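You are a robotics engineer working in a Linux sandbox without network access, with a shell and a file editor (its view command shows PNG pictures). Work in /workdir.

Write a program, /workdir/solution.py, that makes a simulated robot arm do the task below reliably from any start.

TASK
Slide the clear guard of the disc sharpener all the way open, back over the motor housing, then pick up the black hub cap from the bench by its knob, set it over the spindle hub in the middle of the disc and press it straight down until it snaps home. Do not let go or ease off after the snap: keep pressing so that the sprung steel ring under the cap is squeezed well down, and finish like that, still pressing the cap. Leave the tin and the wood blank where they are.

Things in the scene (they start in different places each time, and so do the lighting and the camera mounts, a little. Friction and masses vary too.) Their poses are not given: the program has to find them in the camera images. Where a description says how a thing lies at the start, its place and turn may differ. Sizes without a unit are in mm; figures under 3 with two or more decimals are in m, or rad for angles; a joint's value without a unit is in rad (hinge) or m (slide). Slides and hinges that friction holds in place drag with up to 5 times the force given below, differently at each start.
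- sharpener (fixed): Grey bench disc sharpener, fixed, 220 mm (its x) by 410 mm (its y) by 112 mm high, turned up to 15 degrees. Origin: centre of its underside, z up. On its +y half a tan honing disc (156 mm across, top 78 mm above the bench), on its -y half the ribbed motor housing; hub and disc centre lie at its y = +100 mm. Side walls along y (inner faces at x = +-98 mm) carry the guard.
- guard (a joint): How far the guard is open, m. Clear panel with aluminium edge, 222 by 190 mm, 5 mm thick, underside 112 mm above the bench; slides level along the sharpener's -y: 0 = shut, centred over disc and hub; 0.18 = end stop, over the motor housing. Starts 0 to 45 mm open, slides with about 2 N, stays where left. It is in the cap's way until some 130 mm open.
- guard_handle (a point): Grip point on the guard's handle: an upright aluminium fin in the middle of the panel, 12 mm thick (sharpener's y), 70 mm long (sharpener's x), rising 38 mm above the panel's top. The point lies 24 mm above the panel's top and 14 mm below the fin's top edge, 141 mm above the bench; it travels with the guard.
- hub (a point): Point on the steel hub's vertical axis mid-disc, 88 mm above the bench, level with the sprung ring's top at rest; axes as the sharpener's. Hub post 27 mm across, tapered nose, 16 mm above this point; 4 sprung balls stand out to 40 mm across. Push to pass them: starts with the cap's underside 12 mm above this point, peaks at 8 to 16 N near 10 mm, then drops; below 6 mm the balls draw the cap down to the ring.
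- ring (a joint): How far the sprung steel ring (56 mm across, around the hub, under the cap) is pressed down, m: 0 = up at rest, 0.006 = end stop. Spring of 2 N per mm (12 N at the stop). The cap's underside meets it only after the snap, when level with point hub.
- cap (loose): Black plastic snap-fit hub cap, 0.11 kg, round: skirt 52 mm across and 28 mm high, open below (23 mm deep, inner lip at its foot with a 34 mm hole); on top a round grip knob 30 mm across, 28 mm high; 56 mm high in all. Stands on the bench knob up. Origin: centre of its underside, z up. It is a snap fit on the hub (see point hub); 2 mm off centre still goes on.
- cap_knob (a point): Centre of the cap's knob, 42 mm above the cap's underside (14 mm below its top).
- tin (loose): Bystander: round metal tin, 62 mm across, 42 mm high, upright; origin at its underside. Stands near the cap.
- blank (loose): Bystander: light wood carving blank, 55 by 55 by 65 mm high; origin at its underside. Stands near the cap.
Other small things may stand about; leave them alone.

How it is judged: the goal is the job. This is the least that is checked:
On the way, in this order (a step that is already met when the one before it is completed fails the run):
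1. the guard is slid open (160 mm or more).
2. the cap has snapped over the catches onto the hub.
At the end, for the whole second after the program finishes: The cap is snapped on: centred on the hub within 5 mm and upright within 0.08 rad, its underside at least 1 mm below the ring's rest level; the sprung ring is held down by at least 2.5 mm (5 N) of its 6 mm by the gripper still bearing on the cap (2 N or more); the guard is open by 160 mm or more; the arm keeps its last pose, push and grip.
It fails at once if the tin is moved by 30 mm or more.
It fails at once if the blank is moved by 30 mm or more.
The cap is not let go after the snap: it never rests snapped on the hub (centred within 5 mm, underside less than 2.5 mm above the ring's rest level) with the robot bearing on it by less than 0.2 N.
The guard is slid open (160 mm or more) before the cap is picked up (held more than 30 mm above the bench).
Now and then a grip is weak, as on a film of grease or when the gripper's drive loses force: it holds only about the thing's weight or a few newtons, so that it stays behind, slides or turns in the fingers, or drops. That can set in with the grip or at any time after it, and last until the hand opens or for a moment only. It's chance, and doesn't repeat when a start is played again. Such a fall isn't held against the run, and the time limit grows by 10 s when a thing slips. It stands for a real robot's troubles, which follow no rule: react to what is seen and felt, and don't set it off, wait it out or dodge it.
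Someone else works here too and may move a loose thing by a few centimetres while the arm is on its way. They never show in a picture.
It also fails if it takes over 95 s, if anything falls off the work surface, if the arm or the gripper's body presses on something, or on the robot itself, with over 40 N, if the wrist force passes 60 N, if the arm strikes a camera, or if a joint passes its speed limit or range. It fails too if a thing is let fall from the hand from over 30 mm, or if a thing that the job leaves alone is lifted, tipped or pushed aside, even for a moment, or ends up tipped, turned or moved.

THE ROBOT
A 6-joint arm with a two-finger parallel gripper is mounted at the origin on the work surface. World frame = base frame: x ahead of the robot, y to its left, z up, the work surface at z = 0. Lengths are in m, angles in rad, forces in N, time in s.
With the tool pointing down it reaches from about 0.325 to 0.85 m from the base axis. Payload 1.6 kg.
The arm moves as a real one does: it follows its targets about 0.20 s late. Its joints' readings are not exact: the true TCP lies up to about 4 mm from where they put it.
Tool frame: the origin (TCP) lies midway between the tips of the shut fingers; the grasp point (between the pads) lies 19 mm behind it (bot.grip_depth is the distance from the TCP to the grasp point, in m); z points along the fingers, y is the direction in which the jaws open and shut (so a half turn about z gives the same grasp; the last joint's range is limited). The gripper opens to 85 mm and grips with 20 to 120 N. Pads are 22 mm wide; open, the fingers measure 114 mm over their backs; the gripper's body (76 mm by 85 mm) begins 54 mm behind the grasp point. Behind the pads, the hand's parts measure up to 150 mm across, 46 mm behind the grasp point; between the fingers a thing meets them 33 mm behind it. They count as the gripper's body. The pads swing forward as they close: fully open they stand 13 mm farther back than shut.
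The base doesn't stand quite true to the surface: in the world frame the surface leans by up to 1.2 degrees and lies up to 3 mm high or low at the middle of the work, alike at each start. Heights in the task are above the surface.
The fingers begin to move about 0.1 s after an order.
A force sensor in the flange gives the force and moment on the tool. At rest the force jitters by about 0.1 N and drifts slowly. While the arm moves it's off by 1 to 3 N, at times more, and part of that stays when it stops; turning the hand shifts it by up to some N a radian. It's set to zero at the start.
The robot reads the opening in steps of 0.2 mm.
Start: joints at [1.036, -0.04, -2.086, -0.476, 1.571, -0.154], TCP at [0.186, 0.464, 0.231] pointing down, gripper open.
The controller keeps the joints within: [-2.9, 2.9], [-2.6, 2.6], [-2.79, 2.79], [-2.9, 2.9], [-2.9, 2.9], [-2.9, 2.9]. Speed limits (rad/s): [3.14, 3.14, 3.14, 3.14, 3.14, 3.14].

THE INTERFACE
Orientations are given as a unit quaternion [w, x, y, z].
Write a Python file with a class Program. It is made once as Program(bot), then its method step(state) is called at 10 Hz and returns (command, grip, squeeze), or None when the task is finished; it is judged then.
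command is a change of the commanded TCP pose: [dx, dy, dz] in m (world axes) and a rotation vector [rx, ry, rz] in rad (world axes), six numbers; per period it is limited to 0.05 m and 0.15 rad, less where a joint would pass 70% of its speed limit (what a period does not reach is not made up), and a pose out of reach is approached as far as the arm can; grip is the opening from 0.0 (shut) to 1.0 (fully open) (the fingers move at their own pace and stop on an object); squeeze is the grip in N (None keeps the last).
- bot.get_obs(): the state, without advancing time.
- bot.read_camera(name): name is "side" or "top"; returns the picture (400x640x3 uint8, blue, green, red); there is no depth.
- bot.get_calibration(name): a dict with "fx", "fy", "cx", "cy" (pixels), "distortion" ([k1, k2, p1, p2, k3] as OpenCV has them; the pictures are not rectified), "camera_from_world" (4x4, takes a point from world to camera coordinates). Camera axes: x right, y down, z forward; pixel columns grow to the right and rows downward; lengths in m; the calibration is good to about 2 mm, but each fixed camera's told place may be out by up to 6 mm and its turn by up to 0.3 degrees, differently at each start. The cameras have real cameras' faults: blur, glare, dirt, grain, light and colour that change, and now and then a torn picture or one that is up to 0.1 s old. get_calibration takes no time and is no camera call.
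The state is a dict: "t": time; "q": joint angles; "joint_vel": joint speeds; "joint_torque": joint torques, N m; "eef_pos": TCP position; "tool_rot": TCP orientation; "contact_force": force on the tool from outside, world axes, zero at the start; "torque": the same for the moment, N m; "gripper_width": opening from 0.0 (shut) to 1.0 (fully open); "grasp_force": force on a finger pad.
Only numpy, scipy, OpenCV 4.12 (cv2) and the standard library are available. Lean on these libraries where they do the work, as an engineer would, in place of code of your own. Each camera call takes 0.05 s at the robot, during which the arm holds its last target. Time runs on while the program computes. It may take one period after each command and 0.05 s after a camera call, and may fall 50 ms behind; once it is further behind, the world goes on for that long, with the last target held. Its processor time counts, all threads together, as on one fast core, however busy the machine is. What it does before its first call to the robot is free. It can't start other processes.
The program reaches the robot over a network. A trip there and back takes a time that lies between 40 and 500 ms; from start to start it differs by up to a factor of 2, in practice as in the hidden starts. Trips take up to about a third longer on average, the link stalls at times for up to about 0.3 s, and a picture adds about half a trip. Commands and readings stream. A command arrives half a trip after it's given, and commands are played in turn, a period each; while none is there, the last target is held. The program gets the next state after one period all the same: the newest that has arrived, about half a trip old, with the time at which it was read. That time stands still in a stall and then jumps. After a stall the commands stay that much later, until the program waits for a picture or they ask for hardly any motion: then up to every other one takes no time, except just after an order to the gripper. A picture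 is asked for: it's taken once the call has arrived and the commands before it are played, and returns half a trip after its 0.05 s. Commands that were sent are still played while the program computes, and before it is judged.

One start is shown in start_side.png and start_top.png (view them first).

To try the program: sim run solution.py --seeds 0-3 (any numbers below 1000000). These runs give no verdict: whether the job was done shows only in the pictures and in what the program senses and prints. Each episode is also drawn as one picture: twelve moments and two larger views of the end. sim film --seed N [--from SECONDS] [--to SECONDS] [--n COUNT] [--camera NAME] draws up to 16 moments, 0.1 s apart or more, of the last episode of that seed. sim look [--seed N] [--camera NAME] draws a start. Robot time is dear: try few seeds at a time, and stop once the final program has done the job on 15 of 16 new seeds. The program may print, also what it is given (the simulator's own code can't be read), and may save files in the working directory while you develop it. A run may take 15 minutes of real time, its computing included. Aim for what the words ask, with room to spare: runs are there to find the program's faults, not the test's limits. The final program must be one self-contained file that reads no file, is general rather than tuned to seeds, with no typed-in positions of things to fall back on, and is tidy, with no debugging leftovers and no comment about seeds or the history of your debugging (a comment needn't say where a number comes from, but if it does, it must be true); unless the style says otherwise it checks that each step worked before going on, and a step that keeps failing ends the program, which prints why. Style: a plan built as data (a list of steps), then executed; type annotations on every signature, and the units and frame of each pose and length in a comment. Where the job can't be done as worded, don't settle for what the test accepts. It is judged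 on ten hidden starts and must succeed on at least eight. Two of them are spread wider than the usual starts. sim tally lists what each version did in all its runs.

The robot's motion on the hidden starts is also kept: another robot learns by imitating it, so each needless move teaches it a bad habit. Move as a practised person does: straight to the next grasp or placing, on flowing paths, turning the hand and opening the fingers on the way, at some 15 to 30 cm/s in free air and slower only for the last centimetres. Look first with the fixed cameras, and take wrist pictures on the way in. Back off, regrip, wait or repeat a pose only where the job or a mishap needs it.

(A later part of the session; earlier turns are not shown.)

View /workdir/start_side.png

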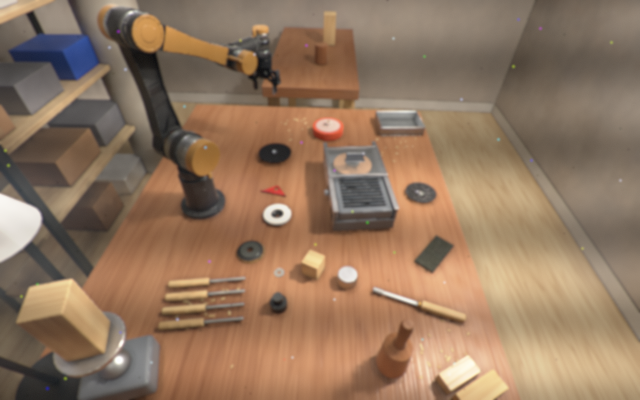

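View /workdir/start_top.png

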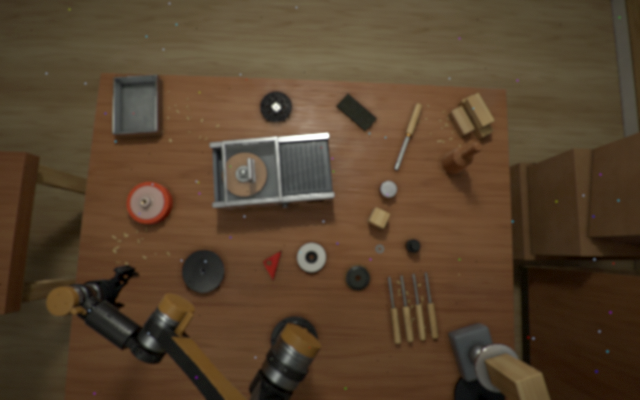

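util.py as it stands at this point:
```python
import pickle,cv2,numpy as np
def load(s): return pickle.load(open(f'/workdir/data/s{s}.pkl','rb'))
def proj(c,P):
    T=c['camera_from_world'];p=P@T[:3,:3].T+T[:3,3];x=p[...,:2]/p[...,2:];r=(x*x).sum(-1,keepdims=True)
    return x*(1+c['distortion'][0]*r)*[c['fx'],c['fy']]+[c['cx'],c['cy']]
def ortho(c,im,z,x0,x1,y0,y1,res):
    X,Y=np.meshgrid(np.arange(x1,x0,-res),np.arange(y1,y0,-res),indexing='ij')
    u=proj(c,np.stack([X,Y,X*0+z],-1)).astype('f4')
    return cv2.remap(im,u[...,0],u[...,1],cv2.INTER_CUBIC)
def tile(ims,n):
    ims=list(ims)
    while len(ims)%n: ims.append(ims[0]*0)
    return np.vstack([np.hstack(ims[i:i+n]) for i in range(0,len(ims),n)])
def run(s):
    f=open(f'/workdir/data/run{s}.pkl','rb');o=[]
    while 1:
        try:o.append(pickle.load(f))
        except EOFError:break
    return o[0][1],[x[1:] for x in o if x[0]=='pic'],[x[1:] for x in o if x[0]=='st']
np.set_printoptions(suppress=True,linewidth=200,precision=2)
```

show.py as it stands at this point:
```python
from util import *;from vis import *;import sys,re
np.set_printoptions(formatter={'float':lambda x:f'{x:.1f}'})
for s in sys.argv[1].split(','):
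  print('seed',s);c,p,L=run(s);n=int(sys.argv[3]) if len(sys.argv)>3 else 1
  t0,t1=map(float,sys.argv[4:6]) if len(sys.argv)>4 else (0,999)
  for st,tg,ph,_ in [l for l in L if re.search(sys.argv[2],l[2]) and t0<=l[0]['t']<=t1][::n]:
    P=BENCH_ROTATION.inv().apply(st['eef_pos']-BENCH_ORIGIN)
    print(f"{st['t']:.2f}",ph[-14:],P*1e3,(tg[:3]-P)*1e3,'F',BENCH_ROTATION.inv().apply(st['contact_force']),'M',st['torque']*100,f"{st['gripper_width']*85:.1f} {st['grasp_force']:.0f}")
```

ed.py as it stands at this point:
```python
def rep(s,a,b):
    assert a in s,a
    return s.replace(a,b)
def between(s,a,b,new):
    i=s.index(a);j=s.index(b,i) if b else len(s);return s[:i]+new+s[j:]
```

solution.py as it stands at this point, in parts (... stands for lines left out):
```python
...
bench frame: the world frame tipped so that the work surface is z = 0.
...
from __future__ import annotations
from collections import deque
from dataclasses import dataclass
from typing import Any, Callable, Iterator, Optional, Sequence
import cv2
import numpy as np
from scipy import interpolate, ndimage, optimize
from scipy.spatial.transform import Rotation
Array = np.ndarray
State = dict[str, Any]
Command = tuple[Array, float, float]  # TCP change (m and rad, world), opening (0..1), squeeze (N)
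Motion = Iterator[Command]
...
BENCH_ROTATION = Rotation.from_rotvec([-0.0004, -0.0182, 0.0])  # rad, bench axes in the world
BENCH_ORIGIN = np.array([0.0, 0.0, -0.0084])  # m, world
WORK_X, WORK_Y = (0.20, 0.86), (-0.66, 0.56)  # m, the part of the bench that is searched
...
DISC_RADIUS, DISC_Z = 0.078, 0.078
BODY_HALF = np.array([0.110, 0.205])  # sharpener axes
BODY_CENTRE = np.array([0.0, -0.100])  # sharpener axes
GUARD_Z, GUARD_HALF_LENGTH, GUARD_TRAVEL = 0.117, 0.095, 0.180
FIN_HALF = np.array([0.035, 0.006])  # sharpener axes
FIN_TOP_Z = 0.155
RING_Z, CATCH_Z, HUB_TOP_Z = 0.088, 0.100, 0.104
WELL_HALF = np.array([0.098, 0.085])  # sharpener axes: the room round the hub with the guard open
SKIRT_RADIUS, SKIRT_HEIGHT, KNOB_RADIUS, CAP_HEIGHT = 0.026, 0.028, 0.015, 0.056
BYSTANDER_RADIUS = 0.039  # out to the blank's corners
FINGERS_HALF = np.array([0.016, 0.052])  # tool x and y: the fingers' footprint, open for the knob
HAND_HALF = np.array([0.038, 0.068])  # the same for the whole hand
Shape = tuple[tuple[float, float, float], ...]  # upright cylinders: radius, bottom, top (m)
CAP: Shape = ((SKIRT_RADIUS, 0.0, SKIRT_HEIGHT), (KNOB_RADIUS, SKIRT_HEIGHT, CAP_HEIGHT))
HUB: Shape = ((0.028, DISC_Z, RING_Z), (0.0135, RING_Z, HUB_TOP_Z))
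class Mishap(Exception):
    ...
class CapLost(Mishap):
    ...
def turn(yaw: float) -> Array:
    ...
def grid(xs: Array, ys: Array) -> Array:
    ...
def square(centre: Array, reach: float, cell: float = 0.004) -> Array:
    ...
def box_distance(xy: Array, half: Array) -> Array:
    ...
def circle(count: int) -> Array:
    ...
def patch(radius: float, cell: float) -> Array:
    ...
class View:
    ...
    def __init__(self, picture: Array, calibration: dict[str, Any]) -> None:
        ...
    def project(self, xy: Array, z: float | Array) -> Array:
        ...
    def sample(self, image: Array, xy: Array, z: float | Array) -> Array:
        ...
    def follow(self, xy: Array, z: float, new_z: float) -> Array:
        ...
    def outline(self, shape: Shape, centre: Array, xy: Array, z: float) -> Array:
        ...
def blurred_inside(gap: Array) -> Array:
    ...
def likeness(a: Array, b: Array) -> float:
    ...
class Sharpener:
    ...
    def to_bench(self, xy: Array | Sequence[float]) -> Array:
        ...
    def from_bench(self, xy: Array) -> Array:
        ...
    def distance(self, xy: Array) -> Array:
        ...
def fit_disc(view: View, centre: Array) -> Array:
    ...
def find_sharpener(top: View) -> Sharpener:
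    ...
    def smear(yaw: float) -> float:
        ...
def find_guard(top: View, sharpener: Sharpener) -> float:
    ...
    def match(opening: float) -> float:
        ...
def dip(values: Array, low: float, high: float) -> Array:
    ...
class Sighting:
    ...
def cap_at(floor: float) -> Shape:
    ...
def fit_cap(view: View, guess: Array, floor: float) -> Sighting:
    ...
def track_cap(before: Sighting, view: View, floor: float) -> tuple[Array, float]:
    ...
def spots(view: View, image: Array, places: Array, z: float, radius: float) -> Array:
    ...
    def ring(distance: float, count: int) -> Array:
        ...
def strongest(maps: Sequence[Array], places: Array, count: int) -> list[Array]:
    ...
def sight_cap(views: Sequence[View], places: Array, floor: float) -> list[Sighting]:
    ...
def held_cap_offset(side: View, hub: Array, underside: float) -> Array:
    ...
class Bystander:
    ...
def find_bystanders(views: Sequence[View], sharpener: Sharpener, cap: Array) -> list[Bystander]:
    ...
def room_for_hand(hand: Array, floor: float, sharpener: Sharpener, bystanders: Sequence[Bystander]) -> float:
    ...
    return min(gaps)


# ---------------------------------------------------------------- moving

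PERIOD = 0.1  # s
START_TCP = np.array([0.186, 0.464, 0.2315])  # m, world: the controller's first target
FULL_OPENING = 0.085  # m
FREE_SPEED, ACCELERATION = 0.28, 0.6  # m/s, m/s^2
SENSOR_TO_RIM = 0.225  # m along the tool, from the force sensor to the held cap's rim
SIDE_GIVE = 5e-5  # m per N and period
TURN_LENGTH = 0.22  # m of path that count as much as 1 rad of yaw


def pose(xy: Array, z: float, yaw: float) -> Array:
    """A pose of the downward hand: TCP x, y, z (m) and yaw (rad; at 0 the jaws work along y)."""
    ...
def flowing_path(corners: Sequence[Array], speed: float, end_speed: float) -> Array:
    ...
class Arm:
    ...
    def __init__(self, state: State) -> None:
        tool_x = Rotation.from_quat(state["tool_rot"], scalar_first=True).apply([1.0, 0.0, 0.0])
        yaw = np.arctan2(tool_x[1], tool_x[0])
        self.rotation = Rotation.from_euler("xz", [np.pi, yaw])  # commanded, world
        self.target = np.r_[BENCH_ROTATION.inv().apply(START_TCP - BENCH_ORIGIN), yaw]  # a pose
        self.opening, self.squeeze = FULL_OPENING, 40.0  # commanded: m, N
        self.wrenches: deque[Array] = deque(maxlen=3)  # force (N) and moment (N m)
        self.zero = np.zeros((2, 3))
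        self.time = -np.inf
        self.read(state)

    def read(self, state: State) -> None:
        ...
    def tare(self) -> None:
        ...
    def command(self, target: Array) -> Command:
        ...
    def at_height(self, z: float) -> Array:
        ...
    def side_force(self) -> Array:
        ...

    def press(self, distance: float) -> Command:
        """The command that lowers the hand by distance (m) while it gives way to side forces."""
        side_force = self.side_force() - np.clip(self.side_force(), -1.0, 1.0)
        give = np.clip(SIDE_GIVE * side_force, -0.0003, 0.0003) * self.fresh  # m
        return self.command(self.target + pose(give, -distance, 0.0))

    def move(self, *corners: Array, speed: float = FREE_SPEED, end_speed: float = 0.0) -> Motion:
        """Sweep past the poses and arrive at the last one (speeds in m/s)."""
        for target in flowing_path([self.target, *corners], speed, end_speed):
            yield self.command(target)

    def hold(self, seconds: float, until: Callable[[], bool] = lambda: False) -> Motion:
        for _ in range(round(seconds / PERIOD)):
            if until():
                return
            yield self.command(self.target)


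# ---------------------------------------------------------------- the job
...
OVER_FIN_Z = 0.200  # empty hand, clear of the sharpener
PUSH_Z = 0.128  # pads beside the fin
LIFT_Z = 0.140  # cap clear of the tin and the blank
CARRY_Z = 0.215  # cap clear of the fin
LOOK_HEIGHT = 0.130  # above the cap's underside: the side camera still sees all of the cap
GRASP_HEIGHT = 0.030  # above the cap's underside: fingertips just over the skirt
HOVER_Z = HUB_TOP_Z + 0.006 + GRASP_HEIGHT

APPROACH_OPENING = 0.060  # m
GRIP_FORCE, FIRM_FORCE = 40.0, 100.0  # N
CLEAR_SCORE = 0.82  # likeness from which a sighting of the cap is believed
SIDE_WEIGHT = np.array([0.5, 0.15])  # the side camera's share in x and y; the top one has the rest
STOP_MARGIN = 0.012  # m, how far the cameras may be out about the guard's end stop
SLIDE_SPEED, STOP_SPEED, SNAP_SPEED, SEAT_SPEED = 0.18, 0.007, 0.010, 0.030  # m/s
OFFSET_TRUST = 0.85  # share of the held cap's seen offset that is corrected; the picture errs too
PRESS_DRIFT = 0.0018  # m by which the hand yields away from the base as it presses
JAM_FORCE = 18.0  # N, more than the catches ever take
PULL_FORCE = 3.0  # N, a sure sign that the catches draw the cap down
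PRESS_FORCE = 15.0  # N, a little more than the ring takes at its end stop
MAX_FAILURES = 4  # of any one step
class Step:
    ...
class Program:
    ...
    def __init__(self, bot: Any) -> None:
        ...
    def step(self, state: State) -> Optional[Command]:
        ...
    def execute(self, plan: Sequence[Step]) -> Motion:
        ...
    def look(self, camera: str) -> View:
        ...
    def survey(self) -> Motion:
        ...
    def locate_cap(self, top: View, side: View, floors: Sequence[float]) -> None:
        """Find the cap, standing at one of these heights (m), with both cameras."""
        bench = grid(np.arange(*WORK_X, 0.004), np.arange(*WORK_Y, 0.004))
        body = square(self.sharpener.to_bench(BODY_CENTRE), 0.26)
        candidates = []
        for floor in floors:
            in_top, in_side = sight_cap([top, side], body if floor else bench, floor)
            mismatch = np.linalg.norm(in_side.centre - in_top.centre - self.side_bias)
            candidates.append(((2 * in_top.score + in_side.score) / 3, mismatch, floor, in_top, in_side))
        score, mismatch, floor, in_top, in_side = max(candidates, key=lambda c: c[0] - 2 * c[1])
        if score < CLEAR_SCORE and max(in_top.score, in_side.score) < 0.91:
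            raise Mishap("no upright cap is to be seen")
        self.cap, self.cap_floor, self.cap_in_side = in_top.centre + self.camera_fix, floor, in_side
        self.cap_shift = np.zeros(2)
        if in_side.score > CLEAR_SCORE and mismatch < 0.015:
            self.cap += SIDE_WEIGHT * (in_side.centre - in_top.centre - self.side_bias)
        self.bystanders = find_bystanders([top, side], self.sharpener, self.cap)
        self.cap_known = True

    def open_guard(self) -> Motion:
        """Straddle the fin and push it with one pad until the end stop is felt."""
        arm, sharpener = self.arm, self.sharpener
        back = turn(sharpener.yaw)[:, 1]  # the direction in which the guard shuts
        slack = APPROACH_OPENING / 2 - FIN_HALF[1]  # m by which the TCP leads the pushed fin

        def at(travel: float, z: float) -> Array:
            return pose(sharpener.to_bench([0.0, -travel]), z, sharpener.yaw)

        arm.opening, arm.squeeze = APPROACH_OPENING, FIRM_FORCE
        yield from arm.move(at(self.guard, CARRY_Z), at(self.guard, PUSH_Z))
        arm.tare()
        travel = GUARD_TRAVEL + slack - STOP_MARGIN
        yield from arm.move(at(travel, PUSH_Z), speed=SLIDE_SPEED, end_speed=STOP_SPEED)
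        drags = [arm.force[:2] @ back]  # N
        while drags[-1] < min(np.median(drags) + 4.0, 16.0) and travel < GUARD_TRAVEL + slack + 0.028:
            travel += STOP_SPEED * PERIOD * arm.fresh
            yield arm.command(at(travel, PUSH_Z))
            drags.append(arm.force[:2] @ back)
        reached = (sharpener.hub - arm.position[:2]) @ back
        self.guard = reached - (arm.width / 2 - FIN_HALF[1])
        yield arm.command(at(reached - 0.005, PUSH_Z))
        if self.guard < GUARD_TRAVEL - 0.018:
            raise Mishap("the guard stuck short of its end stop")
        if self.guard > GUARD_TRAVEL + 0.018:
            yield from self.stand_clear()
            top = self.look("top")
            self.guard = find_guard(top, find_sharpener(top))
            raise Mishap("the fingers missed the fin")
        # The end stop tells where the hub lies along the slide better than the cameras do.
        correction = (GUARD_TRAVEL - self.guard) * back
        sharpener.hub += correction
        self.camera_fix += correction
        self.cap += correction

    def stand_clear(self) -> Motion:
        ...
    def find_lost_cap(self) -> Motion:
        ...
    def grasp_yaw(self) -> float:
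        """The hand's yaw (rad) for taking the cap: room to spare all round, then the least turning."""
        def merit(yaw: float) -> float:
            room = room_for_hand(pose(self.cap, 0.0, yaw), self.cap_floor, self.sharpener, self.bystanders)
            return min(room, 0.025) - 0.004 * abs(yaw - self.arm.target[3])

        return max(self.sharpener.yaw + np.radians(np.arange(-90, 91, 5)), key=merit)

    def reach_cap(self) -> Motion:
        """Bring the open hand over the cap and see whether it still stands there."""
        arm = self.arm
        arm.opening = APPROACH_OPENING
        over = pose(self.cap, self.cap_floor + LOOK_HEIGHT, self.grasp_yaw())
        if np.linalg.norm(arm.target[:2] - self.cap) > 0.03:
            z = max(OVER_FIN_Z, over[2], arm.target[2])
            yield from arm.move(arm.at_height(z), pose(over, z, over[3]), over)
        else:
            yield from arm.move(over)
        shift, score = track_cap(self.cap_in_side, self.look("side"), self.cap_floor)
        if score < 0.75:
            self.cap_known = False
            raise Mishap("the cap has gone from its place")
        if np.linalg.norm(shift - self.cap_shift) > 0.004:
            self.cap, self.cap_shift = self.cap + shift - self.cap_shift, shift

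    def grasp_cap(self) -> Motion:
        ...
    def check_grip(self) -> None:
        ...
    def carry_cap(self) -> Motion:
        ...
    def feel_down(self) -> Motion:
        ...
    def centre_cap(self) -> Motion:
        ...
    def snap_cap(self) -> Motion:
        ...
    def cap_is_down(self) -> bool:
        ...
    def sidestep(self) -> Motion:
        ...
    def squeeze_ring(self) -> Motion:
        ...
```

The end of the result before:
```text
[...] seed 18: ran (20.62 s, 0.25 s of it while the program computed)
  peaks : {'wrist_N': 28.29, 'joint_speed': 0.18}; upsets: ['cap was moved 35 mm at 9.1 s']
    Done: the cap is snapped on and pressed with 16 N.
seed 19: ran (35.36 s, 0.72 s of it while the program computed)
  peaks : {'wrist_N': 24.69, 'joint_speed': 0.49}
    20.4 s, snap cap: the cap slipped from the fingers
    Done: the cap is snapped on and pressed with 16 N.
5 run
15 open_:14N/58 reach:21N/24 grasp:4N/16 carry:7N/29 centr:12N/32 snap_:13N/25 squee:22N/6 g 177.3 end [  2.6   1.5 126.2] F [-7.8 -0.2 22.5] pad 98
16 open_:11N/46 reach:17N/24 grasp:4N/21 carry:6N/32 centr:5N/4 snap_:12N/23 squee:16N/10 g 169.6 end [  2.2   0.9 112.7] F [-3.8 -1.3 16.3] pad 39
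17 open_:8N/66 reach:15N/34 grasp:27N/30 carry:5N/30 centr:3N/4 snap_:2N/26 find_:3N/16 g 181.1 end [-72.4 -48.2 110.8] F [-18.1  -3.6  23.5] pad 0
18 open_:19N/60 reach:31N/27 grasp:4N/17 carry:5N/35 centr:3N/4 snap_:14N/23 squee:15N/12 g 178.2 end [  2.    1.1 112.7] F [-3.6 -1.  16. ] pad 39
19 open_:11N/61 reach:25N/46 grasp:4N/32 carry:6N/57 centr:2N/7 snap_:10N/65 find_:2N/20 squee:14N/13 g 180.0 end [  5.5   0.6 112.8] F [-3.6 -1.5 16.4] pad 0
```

```bash
cd /workdir; python3 - <<'E'
from util import *;from solution import *
c,p,L=run(17);V=[View(x[1],c[x[0]]) for x in p];I=L[-1][3];print(I['cap'],I['cap_floor'],I['sharpener']);sh=find_sharpener(V[0])
i=[j for j,x in enumerate(p) if x[0]=='top'][1]
for fl in(DISC_Z,CATCH_Z,GUARD_Z):
    K=sight_cap(V[i:i+2],square(sh.to_bench(BODY_CENTRE),.26),fl);print(fl,(K[0].centre-sh.hub)*1e3,[k.score for k in K],(K[1].centre-K[0].centre-I['side_bias'])*1e3)
z=lambda im,a,b:cv2.resize(im[a:a+120,b:b+150],None,fx=4,fy=4,interpolation=cv2.INTER_CUBIC)
cv2.imwrite('pics/a.png',np.hstack([z(p[i][1],120,190),z(p[i+1][1],110,270)]))
E
python3 show.py 16 open_g 1 4 6
```

View /workdir/pics/a.png

```text
[0.51 0.14] 0.078 [ 0.59  0.19 -0.06]
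0.078 [-76.74 -46.84] [np.float64(0.9037116325029303), np.float64(0.9135471130185153)] [-3.09 18.27]
0.1 [-80.79 -66.97] [np.float64(0.8250299805412866), np.float64(0.9118013918980284)] [-1.84 12.59]
0.117 [-83.68 -50.86] [np.float64(0.9117695143286166), np.float64(0.5382577211692993)] [ 0.67 39.74]
seed 16
4.01 pen_guard/move [562.4 116.3 127.1] [-6.2 -82.3 0.9] F [-3.9 7.0 -2.1] M [89.0 16.4 -4.9] 60.0 2
4.11 pen_guard/move [561.1 98.4 127.1] [-5.7 -73.8 0.9] F [-3.0 6.3 -2.4] M [80.6 1.0 -9.8] 60.0 2
4.21 pen_guard/move [559.7 80.5 127.1] [-4.6 -59.6 0.9] F [-0.9 6.5 -3.8] M [80.8 -20.6 -11.4] 60.0 2
4.31 open_guard [558.4 62.8 127.1] [-3.3 -42.6 0.9] F [-0.0 6.5 -4.1] M [75.9 -41.0 -15.4] 60.0 2
4.39 open_guard [557.2 49.1 127.1] [-2.2 -29.5 0.9] F [-1.3 6.3 -3.4] M [71.0 -34.1 -16.2] 60.0 2
4.49 open_guard [556.1 35.7 127.3] [-1.2 -16.9 0.7] F [-1.1 5.1 -2.9] M [66.3 -30.5 -12.0] 60.0 2
4.61 open_guard [555.3 26.3 127.5] [-0.4 -8.1 0.5] F [-1.6 4.7 -3.7] M [62.6 -24.8 -13.3] 60.0 2
4.70 open_guard [555.0 22.8 127.6] [-0.2 -5.4 0.4] F [-1.2 5.3 -3.1] M [64.0 -24.0 -13.9] 60.0 2
4.81 open_guard [554.9 20.9 127.7] [-0.1 -4.2 0.3] F [-0.7 5.8 -3.5] M [65.9 -24.9 -12.3] 60.0 2
4.91 open_guard [554.8 19.9 127.7] [-0.0 -3.9 0.3] F [-1.3 5.6 -3.7] M [67.9 -24.0 -13.9] 60.0 2
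5.01 open_guard [554.7 19.4 127.7] [-0.0 -4.1 0.3] F [0.1 7.8 -4.6] M [99.6 -45.2 -13.9] 60.0 3
5.10 open_guard [554.7 19.4 127.7] [0.7 5.0 0.3] F [1.8 9.8 -5.7] M [131.9 -71.3 -15.4] 60.0 4
```

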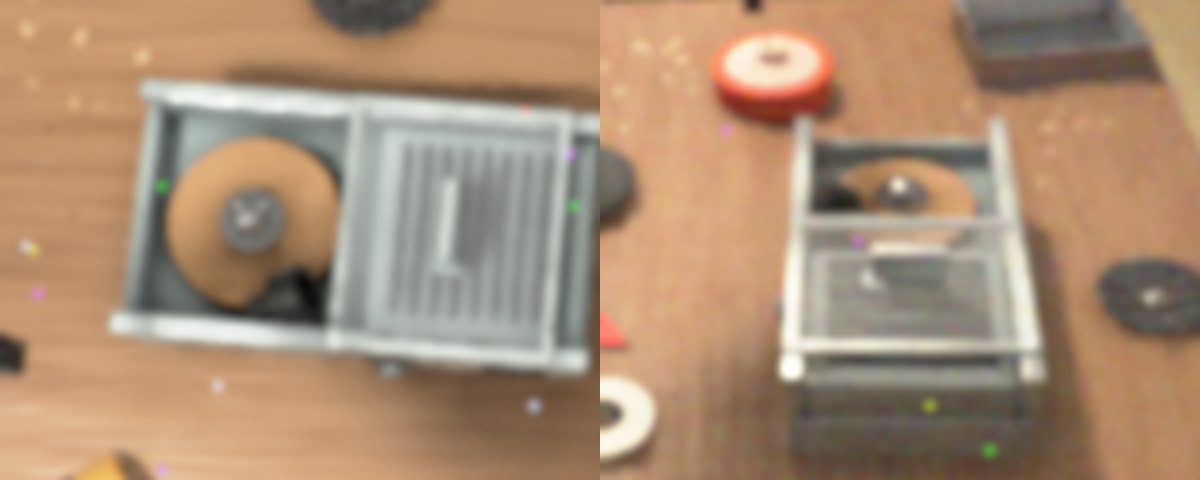

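```bash
cd /workdir; python3 - <<'E'
from ed import *
s=open('prog.py').read()
s=between(s,"        def merit(yaw","    def reach_cap",'''        yaws = self.sharpener.yaw + np.radians(np.arange(-120, 121, 5))
        yaws = yaws[np.abs(yaws) < MAX_YAW]
        room = np.array([room_for_hand(pose(self.cap, 0.0, yaw), self.cap_floor, self.sharpener,
                                       self.bystanders) for yaw in yaws])  # m
        if self.cap_floor > 0 and room.max() < 0.008:
            self.cap_known = False
            raise Mishap("the cap lies where the fingers have no room")
        return float(yaws[np.argmax(np.minimum(room, 0.025) - 0.004 * np.abs(yaws - self.arm.target[3]))])

''')
s=rep(s,"APPROACH_OPENING = 0.060  # m\n","APPROACH_OPENING = 0.060  # m\nMAX_YAW = 1.62  # rad either way: covers every grasp and keeps the last joint in range\n")
s=rep(s,"STOP_MARGIN = 0.012","STOP_MARGIN = 0.014");s=s.replace("GUARD_TRAVEL - 0.018","GUARD_TRAVEL - 0.019")
s=rep(s,"        if score < CLEAR_SCORE and max(in_top.score, in_side.score) < 0.91:\n","        clear = score > CLEAR_SCORE or max(in_top.score, in_side.score) > 0.91\n        if not clear or (floor > 0 and mismatch > 0.015):\n")
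open('prog.py','w').write(s)
s=open('mot.py').read()
s=rep(s,"0.2315]","0.2315]");s=rep(s,"FULL_OPENING, 40.0","FULL_OPENING, GRIP_FORCE");s=rep(s,"FULL_OPENING = 0.085  # m\n","FULL_OPENING = 0.085  # m\nGRIP_FORCE, FIRM_FORCE = 40.0, 100.0  # N\n")
s=rep(s,"-> Motion:\n        for _ in range(round(seconds",'-> Motion:\n        """Keep the commanded pose for this long (s), or until the condition is met."""\n        for _ in range(round(seconds')
open('mot.py','w').write(s)
s=open('prog.py').read();s=rep(s,"GRIP_FORCE, FIRM_FORCE = 40.0, 100.0  # N\n","");open('prog.py','w').write(s)
E
cat vis.py scene.py mot.py prog.py > solution.py; cat scene.py prog.py; awk 'length>110' solution.py; python3 - <<'E'
from util import *;from solution import *
c,p,L=run(19);V=[View(x[1],c[x[0]]) for x in p];I=L[-1][3];sh=find_sharpener(V[0]);i=[j for j,x in enumerate(p) if x[0]=='top'][1]
K=sight_cap(V[i:i+2],square(sh.to_bench(BODY_CENTRE),.26),GUARD_Z);print([k.score for k in K],(K[1].centre-K[0].centre-I['side_bias'])*1e3)
E
```

```text


def sight_cap(views: Sequence[View], places: Array, floor: float) -> list[Sighting]:
    """The best match in each view for the cap standing at height floor among the places (m)."""
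    maps = [spots(view, -view.light - view.warmth, places, floor + SKIRT_HEIGHT, SKIRT_RADIUS)
            for view in views]
    guesses = strongest(maps, places, 2)
    if len(views) > 1:
        guesses += strongest(maps[:1], places, 1)  # in case only the first view shows it
    candidates = [[fit_cap(view, guess, floor) for view in views] for guess in guesses]
    return max(candidates, key=lambda sightings: sum(seen.score for seen in sightings))


def held_cap_offset(side: View, hub: Array, underside: float) -> Array:
    """How far (m) the held cap hangs beside the hub, across the side camera's line of sight.

    hub is where that camera has the hub (m); underside is the height of the cap's rim (m).
    """
    across = turn(np.pi / 2) @ (hub - side.eye[:2])
    across /= np.linalg.norm(across)
    offsets = np.arange(-0.05, 0.05, 0.00025)  # m
    heights = underside + np.linspace(0.004, 0.024, 6)[:, None]  # m
    line = (hub + offsets[:, None] * across)[None]
    profile = side.sample(side.colour, line, heights)[..., 2].mean(0)
    slope = ndimage.gaussian_filter1d(profile, 10, order=1, mode="nearest")
    edges = [offsets[np.argmax(sign * slope * (np.abs(offsets - sign * SKIRT_RADIUS) < 0.016))]
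             for sign in (-1, 1)]
    if not 0.032 < edges[1] - edges[0] < 0.058:  # blur makes the black skirt look narrow
        return np.zeros(2)  # the skirt is not clear in this picture: touch has to decide
    return across * (np.mean(edges) - (fit_disc(side, hub) - hub) @ across)


@dataclass
class Bystander:
    centre: Array  # m
    height: float  # m


def find_bystanders(views: Sequence[View], sharpener: Sharpener, cap: Array) -> list[Bystander]:
    """Grey, pale and dark things that stand round the cap (m); a false one does no harm."""
    places = square(cap, 0.24)
    distance = np.linalg.norm(places - cap, axis=-1)
    free = (distance > 0.055) & (distance < 0.19) & (sharpener.distance(places) > 0.025)
    kinds = (([-view.warmth for view in views], 0.031, 0.042),  # image, radius and height (m)
             ([view.light for view in views], 0.029, 0.065),
             ([view.warmth - view.light for view in views], 0.038, 0.080))
    found = []
    for images, radius, height in kinds:
        maps = [spots(view, image, places, height, radius) * free for view, image in zip(views, images)]
        centre, = strongest(maps, places, 1)
        found.append(Bystander(centre, height))
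        free &= np.linalg.norm(places - centre, axis=-1) > 0.06
    return found


def room_for_hand(hand: Array, floor: float, sharpener: Sharpener, bystanders: Sequence[Bystander]) -> float:
    """Least level gap (m) round the open hand, in this pose at a cap that stands at height floor (m)."""
    span = np.linspace(-1, 1, 9)
    fingers, whole = (hand[:2] + (grid(span, span) * half) @ turn(hand[3]).T
                      for half in (FINGERS_HALF, HAND_HALF))
    if floor == GUARD_Z:
        return box_distance(sharpener.from_bench(fingers) + [0.0, GUARD_TRAVEL], FIN_HALF).min()
    if floor > 0:
        return -box_distance(sharpener.from_bench(fingers), WELL_HALF).max()
    gaps = [sharpener.distance(whole).min()]
    for thing in bystanders:
        part = whole if thing.height > 0.07 else fingers
        gaps.append(np.linalg.norm(part - thing.centre, axis=-1).min() - BYSTANDER_RADIUS)
    return min(gaps)


# ---------------------------------------------------------------- the job

# TCP heights in m.
OVER_FIN_Z = 0.200  # empty hand, clear of the sharpener
PUSH_Z = 0.128  # pads beside the fin
LIFT_Z = 0.140  # cap clear of the tin and the blank
CARRY_Z = 0.215  # cap clear of the fin
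LOOK_HEIGHT = 0.130  # above the cap's underside: the side camera still sees all of the cap
GRASP_HEIGHT = 0.030  # above the cap's underside: fingertips just over the skirt
HOVER_Z = HUB_TOP_Z + 0.006 + GRASP_HEIGHT

APPROACH_OPENING = 0.060  # m
MAX_YAW = 1.62  # rad either way: covers every grasp and keeps the last joint in range
CLEAR_SCORE = 0.82  # likeness from which a sighting of the cap is believed
SIDE_WEIGHT = np.array([0.5, 0.15])  # the side camera's share in x and y; the top one has the rest
STOP_MARGIN = 0.014  # m, how far the cameras may be out about the guard's end stop
SLIDE_SPEED, STOP_SPEED, SNAP_SPEED, SEAT_SPEED = 0.18, 0.007, 0.010, 0.030  # m/s
OFFSET_TRUST = 0.85  # share of the held cap's seen offset that is corrected; the picture errs too
PRESS_DRIFT = 0.0018  # m by which the hand yields away from the base as it presses
JAM_FORCE = 18.0  # N, more than the catches ever take
PULL_FORCE = 3.0  # N, a sure sign that the catches draw the cap down
PRESS_FORCE = 15.0  # N, a little more than the ring takes at its end stop
MAX_FAILURES = 4  # of any one step


@dataclass
class Step:
    name: str
    run: Callable[[], Motion]
    retry_from: str  # the step at which the plan resumes if this one fails


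class Program:
    hub_in_side: Array  # m, the hub as the side camera has it
    camera_fix: Array  # m, from where the top camera has a thing to where the arm finds it
    side_bias: Array  # m, from where the top camera has a thing to where the side one has it
    sharpener: Sharpener  # where the arm finds it
    guard: float  # m open
    cap: Array  # m, where the arm finds it
    cap_floor: float  # m, height of what the cap stands on
    cap_in_side: Sighting
    cap_shift: Array  # m that the cap has moved since that sighting
    cap_known: bool  # false once the cap has gone astray
    bystanders: list[Bystander]

    def __init__(self, bot: Any) -> None:
        self.bot = bot
        self.arm = Arm(bot.get_obs())
        self.pulled = False  # whether the catches have been felt to draw the cap down
        self.motion = self.execute([
            Step("survey", self.survey, retry_from="survey"),
            Step("open guard", self.open_guard, retry_from="open guard"),
            Step("find lost cap", self.find_lost_cap, retry_from="find lost cap"),
            Step("reach cap", self.reach_cap, retry_from="find lost cap"),
            Step("grasp cap", self.grasp_cap, retry_from="find lost cap"),
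            Step("carry cap", self.carry_cap, retry_from="find lost cap"),
            Step("centre cap", self.centre_cap, retry_from="centre cap"),
            Step("snap cap", self.snap_cap, retry_from="snap cap"),
            Step("squeeze ring", self.squeeze_ring, retry_from="snap cap"),
        ])

    def step(self, state: State) -> Optional[Command]:
        self.arm.read(state)
        return next(self.motion, None)

    def execute(self, plan: Sequence[Step]) -> Motion:
        """Run the steps in turn; go back after a mishap, and give up on one that keeps failing."""
        names = [step.name for step in plan]
        failures = dict.fromkeys(names, 0)
        index = 0
        while index < len(plan):
            step = plan[index]
            try:
                yield from step.run()
                index += 1
            except Mishap as mishap:
                failures[step.name] += 1
                print(f"{self.arm.time:.1f} s, {step.name}: {mishap}")
                if failures[step.name] >= MAX_FAILURES:
                    print(f"Giving up: '{step.name}' keeps failing.")
                    return
                index = names.index("find lost cap" if isinstance(mishap, CapLost) else step.retry_from)
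        print(f"Done: the cap is snapped on and pressed with {self.arm.force[2]:.0f} N.")

    def look(self, camera: str) -> View:
        return View(self.bot.read_camera(camera), self.bot.get_calibration(camera))

    def survey(self) -> Motion:
        """Find the sharpener, its guard, the cap and the cap's neighbours."""
        top, side = self.look("top"), self.look("side")
        seen = find_sharpener(top)
        self.guard = find_guard(top, seen)
        self.hub_in_side = fit_disc(side, seen.hub)
        self.side_bias = self.hub_in_side - seen.hub
        if np.any(np.abs(self.side_bias) > [0.025, 0.040]):
            raise Mishap("the cameras disagree about the disc")
        self.camera_fix = SIDE_WEIGHT * self.side_bias
        self.sharpener = Sharpener(seen.hub + self.camera_fix, seen.yaw)
        self.locate_cap(top, side, floors=[0.0])
        yield from ()

    def locate_cap(self, top: View, side: View, floors: Sequence[float]) -> None:
        """Find the cap, standing at one of these heights (m), with both cameras."""
        bench = grid(np.arange(*WORK_X, 0.004), np.arange(*WORK_Y, 0.004))
        body = square(self.sharpener.to_bench(BODY_CENTRE), 0.26)
        candidates = []
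        for floor in floors:
            in_top, in_side = sight_cap([top, side], body if floor else bench, floor)
            mismatch = np.linalg.norm(in_side.centre - in_top.centre - self.side_bias)
            candidates.append(((2 * in_top.score + in_side.score) / 3, mismatch, floor, in_top, in_side))
        score, mismatch, floor, in_top, in_side = max(candidates, key=lambda c: c[0] - 2 * c[1])
        clear = score > CLEAR_SCORE or max(in_top.score, in_side.score) > 0.91
        if not clear or (floor > 0 and mismatch > 0.015):
            raise Mishap("no upright cap is to be seen")
        self.cap, self.cap_floor, self.cap_in_side = in_top.centre + self.camera_fix, floor, in_side
        self.cap_shift = np.zeros(2)
        if in_side.score > CLEAR_SCORE and mismatch < 0.015:
            self.cap += SIDE_WEIGHT * (in_side.centre - in_top.centre - self.side_bias)
        self.bystanders = find_bystanders([top, side], self.sharpener, self.cap)
        self.cap_known = True

    def open_guard(self) -> Motion:
        """Straddle the fin and push it with one pad until the end stop is felt."""
        arm, sharpener = self.arm, self.sharpener
        back = turn(sharpener.yaw)[:, 1]  # the direction in which the guard shuts
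        slack = APPROACH_OPENING / 2 - FIN_HALF[1]  # m by which the TCP leads the pushed fin

        def at(travel: float, z: float) -> Array:
            return pose(sharpener.to_bench([0.0, -travel]), z, sharpener.yaw)

        arm.opening, arm.squeeze = APPROACH_OPENING, FIRM_FORCE
        yield from arm.move(at(self.guard, CARRY_Z), at(self.guard, PUSH_Z))
        arm.tare()
        travel = GUARD_TRAVEL + slack - STOP_MARGIN
        yield from arm.move(at(travel, PUSH_Z), speed=SLIDE_SPEED, end_speed=STOP_SPEED)
        drags = [arm.force[:2] @ back]  # N
        while drags[-1] < min(np.median(drags) + 4.0, 16.0) and travel < GUARD_TRAVEL + slack + 0.028:
            travel += STOP_SPEED * PERIOD * arm.fresh
            yield arm.command(at(travel, PUSH_Z))
            drags.append(arm.force[:2] @ back)
        reached = (sharpener.hub - arm.position[:2]) @ back
        self.guard = reached - (arm.width / 2 - FIN_HALF[1])
        yield arm.command(at(reached - 0.005, PUSH_Z))
        if self.guard < GUARD_TRAVEL - 0.019:
            raise Mishap("the guard stuck short of its end stop")
        if self.guard > GUARD_TRAVEL + 0.018:
            yield from self.stand_clear()
            top = self.look("top")
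            self.guard = find_guard(top, find_sharpener(top))
            raise Mishap("the fingers missed the fin")
        # The end stop tells where the hub lies along the slide better than the cameras do.
        correction = (GUARD_TRAVEL - self.guard) * back
        sharpener.hub += correction
        self.camera_fix += correction
        self.cap += correction

    def stand_clear(self) -> Motion:
        """Take the arm out of both cameras' view of the work, past the sharpener's far end."""
        beside = self.sharpener.to_bench([-0.15, 0.17])
        yield from self.arm.move(self.arm.at_height(CARRY_Z), pose(beside, CARRY_Z, self.sharpener.yaw))
        yield from self.arm.hold(0.2)

    def find_lost_cap(self) -> Motion:
        """If the cap has gone astray, look for it on the bench and on the sharpener."""
        if not self.cap_known:
            self.arm.opening = APPROACH_OPENING
            yield from self.stand_clear()
            self.locate_cap(self.look("top"), self.look("side"), floors=[0.0, DISC_Z, CATCH_Z, GUARD_Z])

    def grasp_yaw(self) -> float:
        """The hand's yaw (rad) for taking the cap: room to spare all round, then the least turning."""
        yaws = self.sharpener.yaw + np.radians(np.arange(-120, 121, 5))
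        yaws = yaws[np.abs(yaws) < MAX_YAW]
        room = np.array([room_for_hand(pose(self.cap, 0.0, yaw), self.cap_floor, self.sharpener,
                                       self.bystanders) for yaw in yaws])  # m
        if self.cap_floor > 0 and room.max() < 0.008:
            self.cap_known = False
            raise Mishap("the cap lies where the fingers have no room")
        return float(yaws[np.argmax(np.minimum(room, 0.025) - 0.004 * np.abs(yaws - self.arm.target[3]))])

    def reach_cap(self) -> Motion:
        """Bring the open hand over the cap and see whether it still stands there."""
        arm = self.arm
        arm.opening = APPROACH_OPENING
        over = pose(self.cap, self.cap_floor + LOOK_HEIGHT, self.grasp_yaw())
        if np.linalg.norm(arm.target[:2] - self.cap) > 0.03:
            z = max(OVER_FIN_Z, over[2], arm.target[2])
            yield from arm.move(arm.at_height(z), pose(over, z, over[3]), over)
        else:
            yield from arm.move(over)
        shift, score = track_cap(self.cap_in_side, self.look("side"), self.cap_floor)
        if score < 0.75:
            self.cap_known = False
            raise Mishap("the cap has gone from its place")
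        if np.linalg.norm(shift - self.cap_shift) > 0.004:
            self.cap, self.cap_shift = self.cap + shift - self.cap_shift, shift

    def grasp_cap(self) -> Motion:
        """Come down round the knob and close on it."""
        arm, yaw = self.arm, self.grasp_yaw()
        yield from arm.move(pose(self.cap, self.cap_floor + LOOK_HEIGHT - 0.005, yaw),
                            pose(self.cap, self.cap_floor + GRASP_HEIGHT, yaw))
        yield from arm.hold(0.1)
        arm.opening, arm.squeeze = 0.0, GRIP_FORCE
        yield from arm.hold(1.2, until=lambda: arm.pad_force > 15.0 or arm.width < KNOB_RADIUS)
        if abs(arm.width - 2 * KNOB_RADIUS) > 0.005:
            arm.opening = APPROACH_OPENING
            yield from arm.hold(0.3)
            self.cap_known = False
            raise Mishap("the fingers did not close on the knob")

    def check_grip(self) -> None:
        """Tighten a grip that feels weak, and notice when the cap is gone."""
        arm = self.arm
        if arm.width < 1.5 * KNOB_RADIUS:
            self.cap_known = bool(np.linalg.norm(arm.position[:2] - self.cap) < 0.02)
            raise CapLost("the cap slipped from the fingers")
        if arm.fresh and arm.pad_force < 0.9 * GRIP_FORCE:
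            arm.squeeze = FIRM_FORCE

    def carry_cap(self) -> Motion:
        """Lift the cap over its neighbours and the open guard, and bring it down to just above the hub."""
        arm, hub, yaw = self.arm, self.sharpener.hub, self.sharpener.yaw
        lifted, over_hub = arm.at_height(CARRY_Z), pose(hub, CARRY_Z, yaw)
        run_up = self.sharpener.distance(self.cap) - 0.05  # m of level path in which to gain height
        climb = [lifted]
        if run_up > 0.08:
            share = run_up / np.linalg.norm(hub - self.cap)
            climb = [arm.at_height(LIFT_Z), lifted + share * (over_hub - lifted)]
        for command in arm.move(*climb, over_hub, pose(hub, HOVER_Z, yaw)):
            yield command
            self.check_grip()
            if arm.squeeze == FIRM_FORCE and np.linalg.norm(arm.target[:3] - [*hub, HOVER_Z]) < 0.035:
                return  # the cap may have slid down in the fingers

    def feel_down(self) -> Motion:
        """Lower a cap that may hang low until it is just above the hub."""
        arm = self.arm
        yield from arm.hold(0.3)
        arm.tare()
        while arm.position[2] > HOVER_Z + 0.002 and arm.force[2] < 3.0:
            yield arm.command(arm.at_height(max(HOVER_Z, arm.target[2] - 0.0014 * arm.fresh)))
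            self.check_grip()
        if arm.force[2] >= 3.0:
            yield arm.command(arm.at_height(arm.position[2] + 0.009))
            yield from arm.hold(0.5)

    def centre_cap(self) -> Motion:
        """Correct for where the cap sits in the fingers, as the side camera shows it."""
        arm = self.arm
        yield from arm.hold(0.2)
        self.check_grip()
        if arm.target[2] > HOVER_Z + 0.001:
            yield from self.feel_down()
        offset = held_cap_offset(self.look("side"), self.hub_in_side, HOVER_Z - GRASP_HEIGHT)
        outward = arm.target[:2] / np.linalg.norm(arm.target[:2])
        yield from arm.move(arm.target - pose(OFFSET_TRUST * offset + PRESS_DRIFT * outward, 0.0, 0.0))
        arm.tare()
        self.pulled = False

    def snap_cap(self) -> Motion:
        """Press straight down until the catches give way, and follow the cap on to the ring."""
        arm = self.arm
        peak, jammed = 0.0, 0  # N, periods
        while not self.cap_is_down():
            push = arm.force[2]
            peak = max(peak, push)
            past_peak = arm.position[2] < CATCH_Z + GRASP_HEIGHT - 0.0035 and push < peak - 5.0
            if past_peak or (peak > 5.0 and push < -PULL_FORCE):
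                seated = max(arm.position[2] - 0.013, RING_Z + GRASP_HEIGHT - 0.008)  # m, TCP height
                while arm.target[2] > seated + 1e-6 and arm.force[2] < JAM_FORCE:
                    self.pulled |= arm.force[2] < -PULL_FORCE
                    yield arm.press(min(SEAT_SPEED * PERIOD, arm.target[2] - seated))
                return
            jammed += arm.fresh and push > JAM_FORCE
            if jammed > 11:
                yield from self.sidestep()
                raise Mishap("the cap sat on the hub off centre")
            yield arm.press(SNAP_SPEED * PERIOD if arm.fresh and push < JAM_FORCE else 0.0)
            self.check_grip()

    def cap_is_down(self) -> bool:
        """Whether the hand is so low that the cap must be past the catches, however it is held."""
        return self.arm.position[2] < RING_Z + SKIRT_HEIGHT + 0.002

    def sidestep(self) -> Motion:
        """Lift the jammed cap off the hub's nose and shift it towards the side that touched."""
        arm = self.arm
        force, moment = np.mean(arm.wrenches, axis=0) - arm.zero
        towards = np.array([-moment[1], moment[0]]) - SENSOR_TO_RIM * force[:2]
        yield arm.command(arm.at_height(arm.position[2] + 0.004))
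        yield from arm.hold(1.0, until=lambda: arm.force[2] < 2.0)
        yield from arm.move(arm.target + pose(0.0035 * towards / np.linalg.norm(towards), 0.0, 0.0))

    def squeeze_ring(self) -> Motion:
        """Build up the push, never easing off, until the ring is down and stays down."""
        arm = self.arm
        steady = 0
        for _ in range(60):
            self.pulled |= arm.force[2] < -PULL_FORCE
            lead = arm.position[2] - arm.target[2]  # m commanded but not yet made
            lacking = PRESS_FORCE - arm.force[2]
            yield arm.press(np.clip(min(6e-5 * lacking, 0.0065 - lead), 0.0, 0.0008) * arm.fresh)
            steady = steady + arm.fresh if arm.force[2] > PRESS_FORCE - 1.5 else 0
            if steady >= 4:
                if self.pulled or self.cap_is_down():
                    return
                raise Mishap("the cap is not past the catches")
        raise Mishap("the ring does not push back")
[np.float64(0.9396550385404017), np.float64(0.9197596336481776)] [ 2.72 -1.8 ]
```

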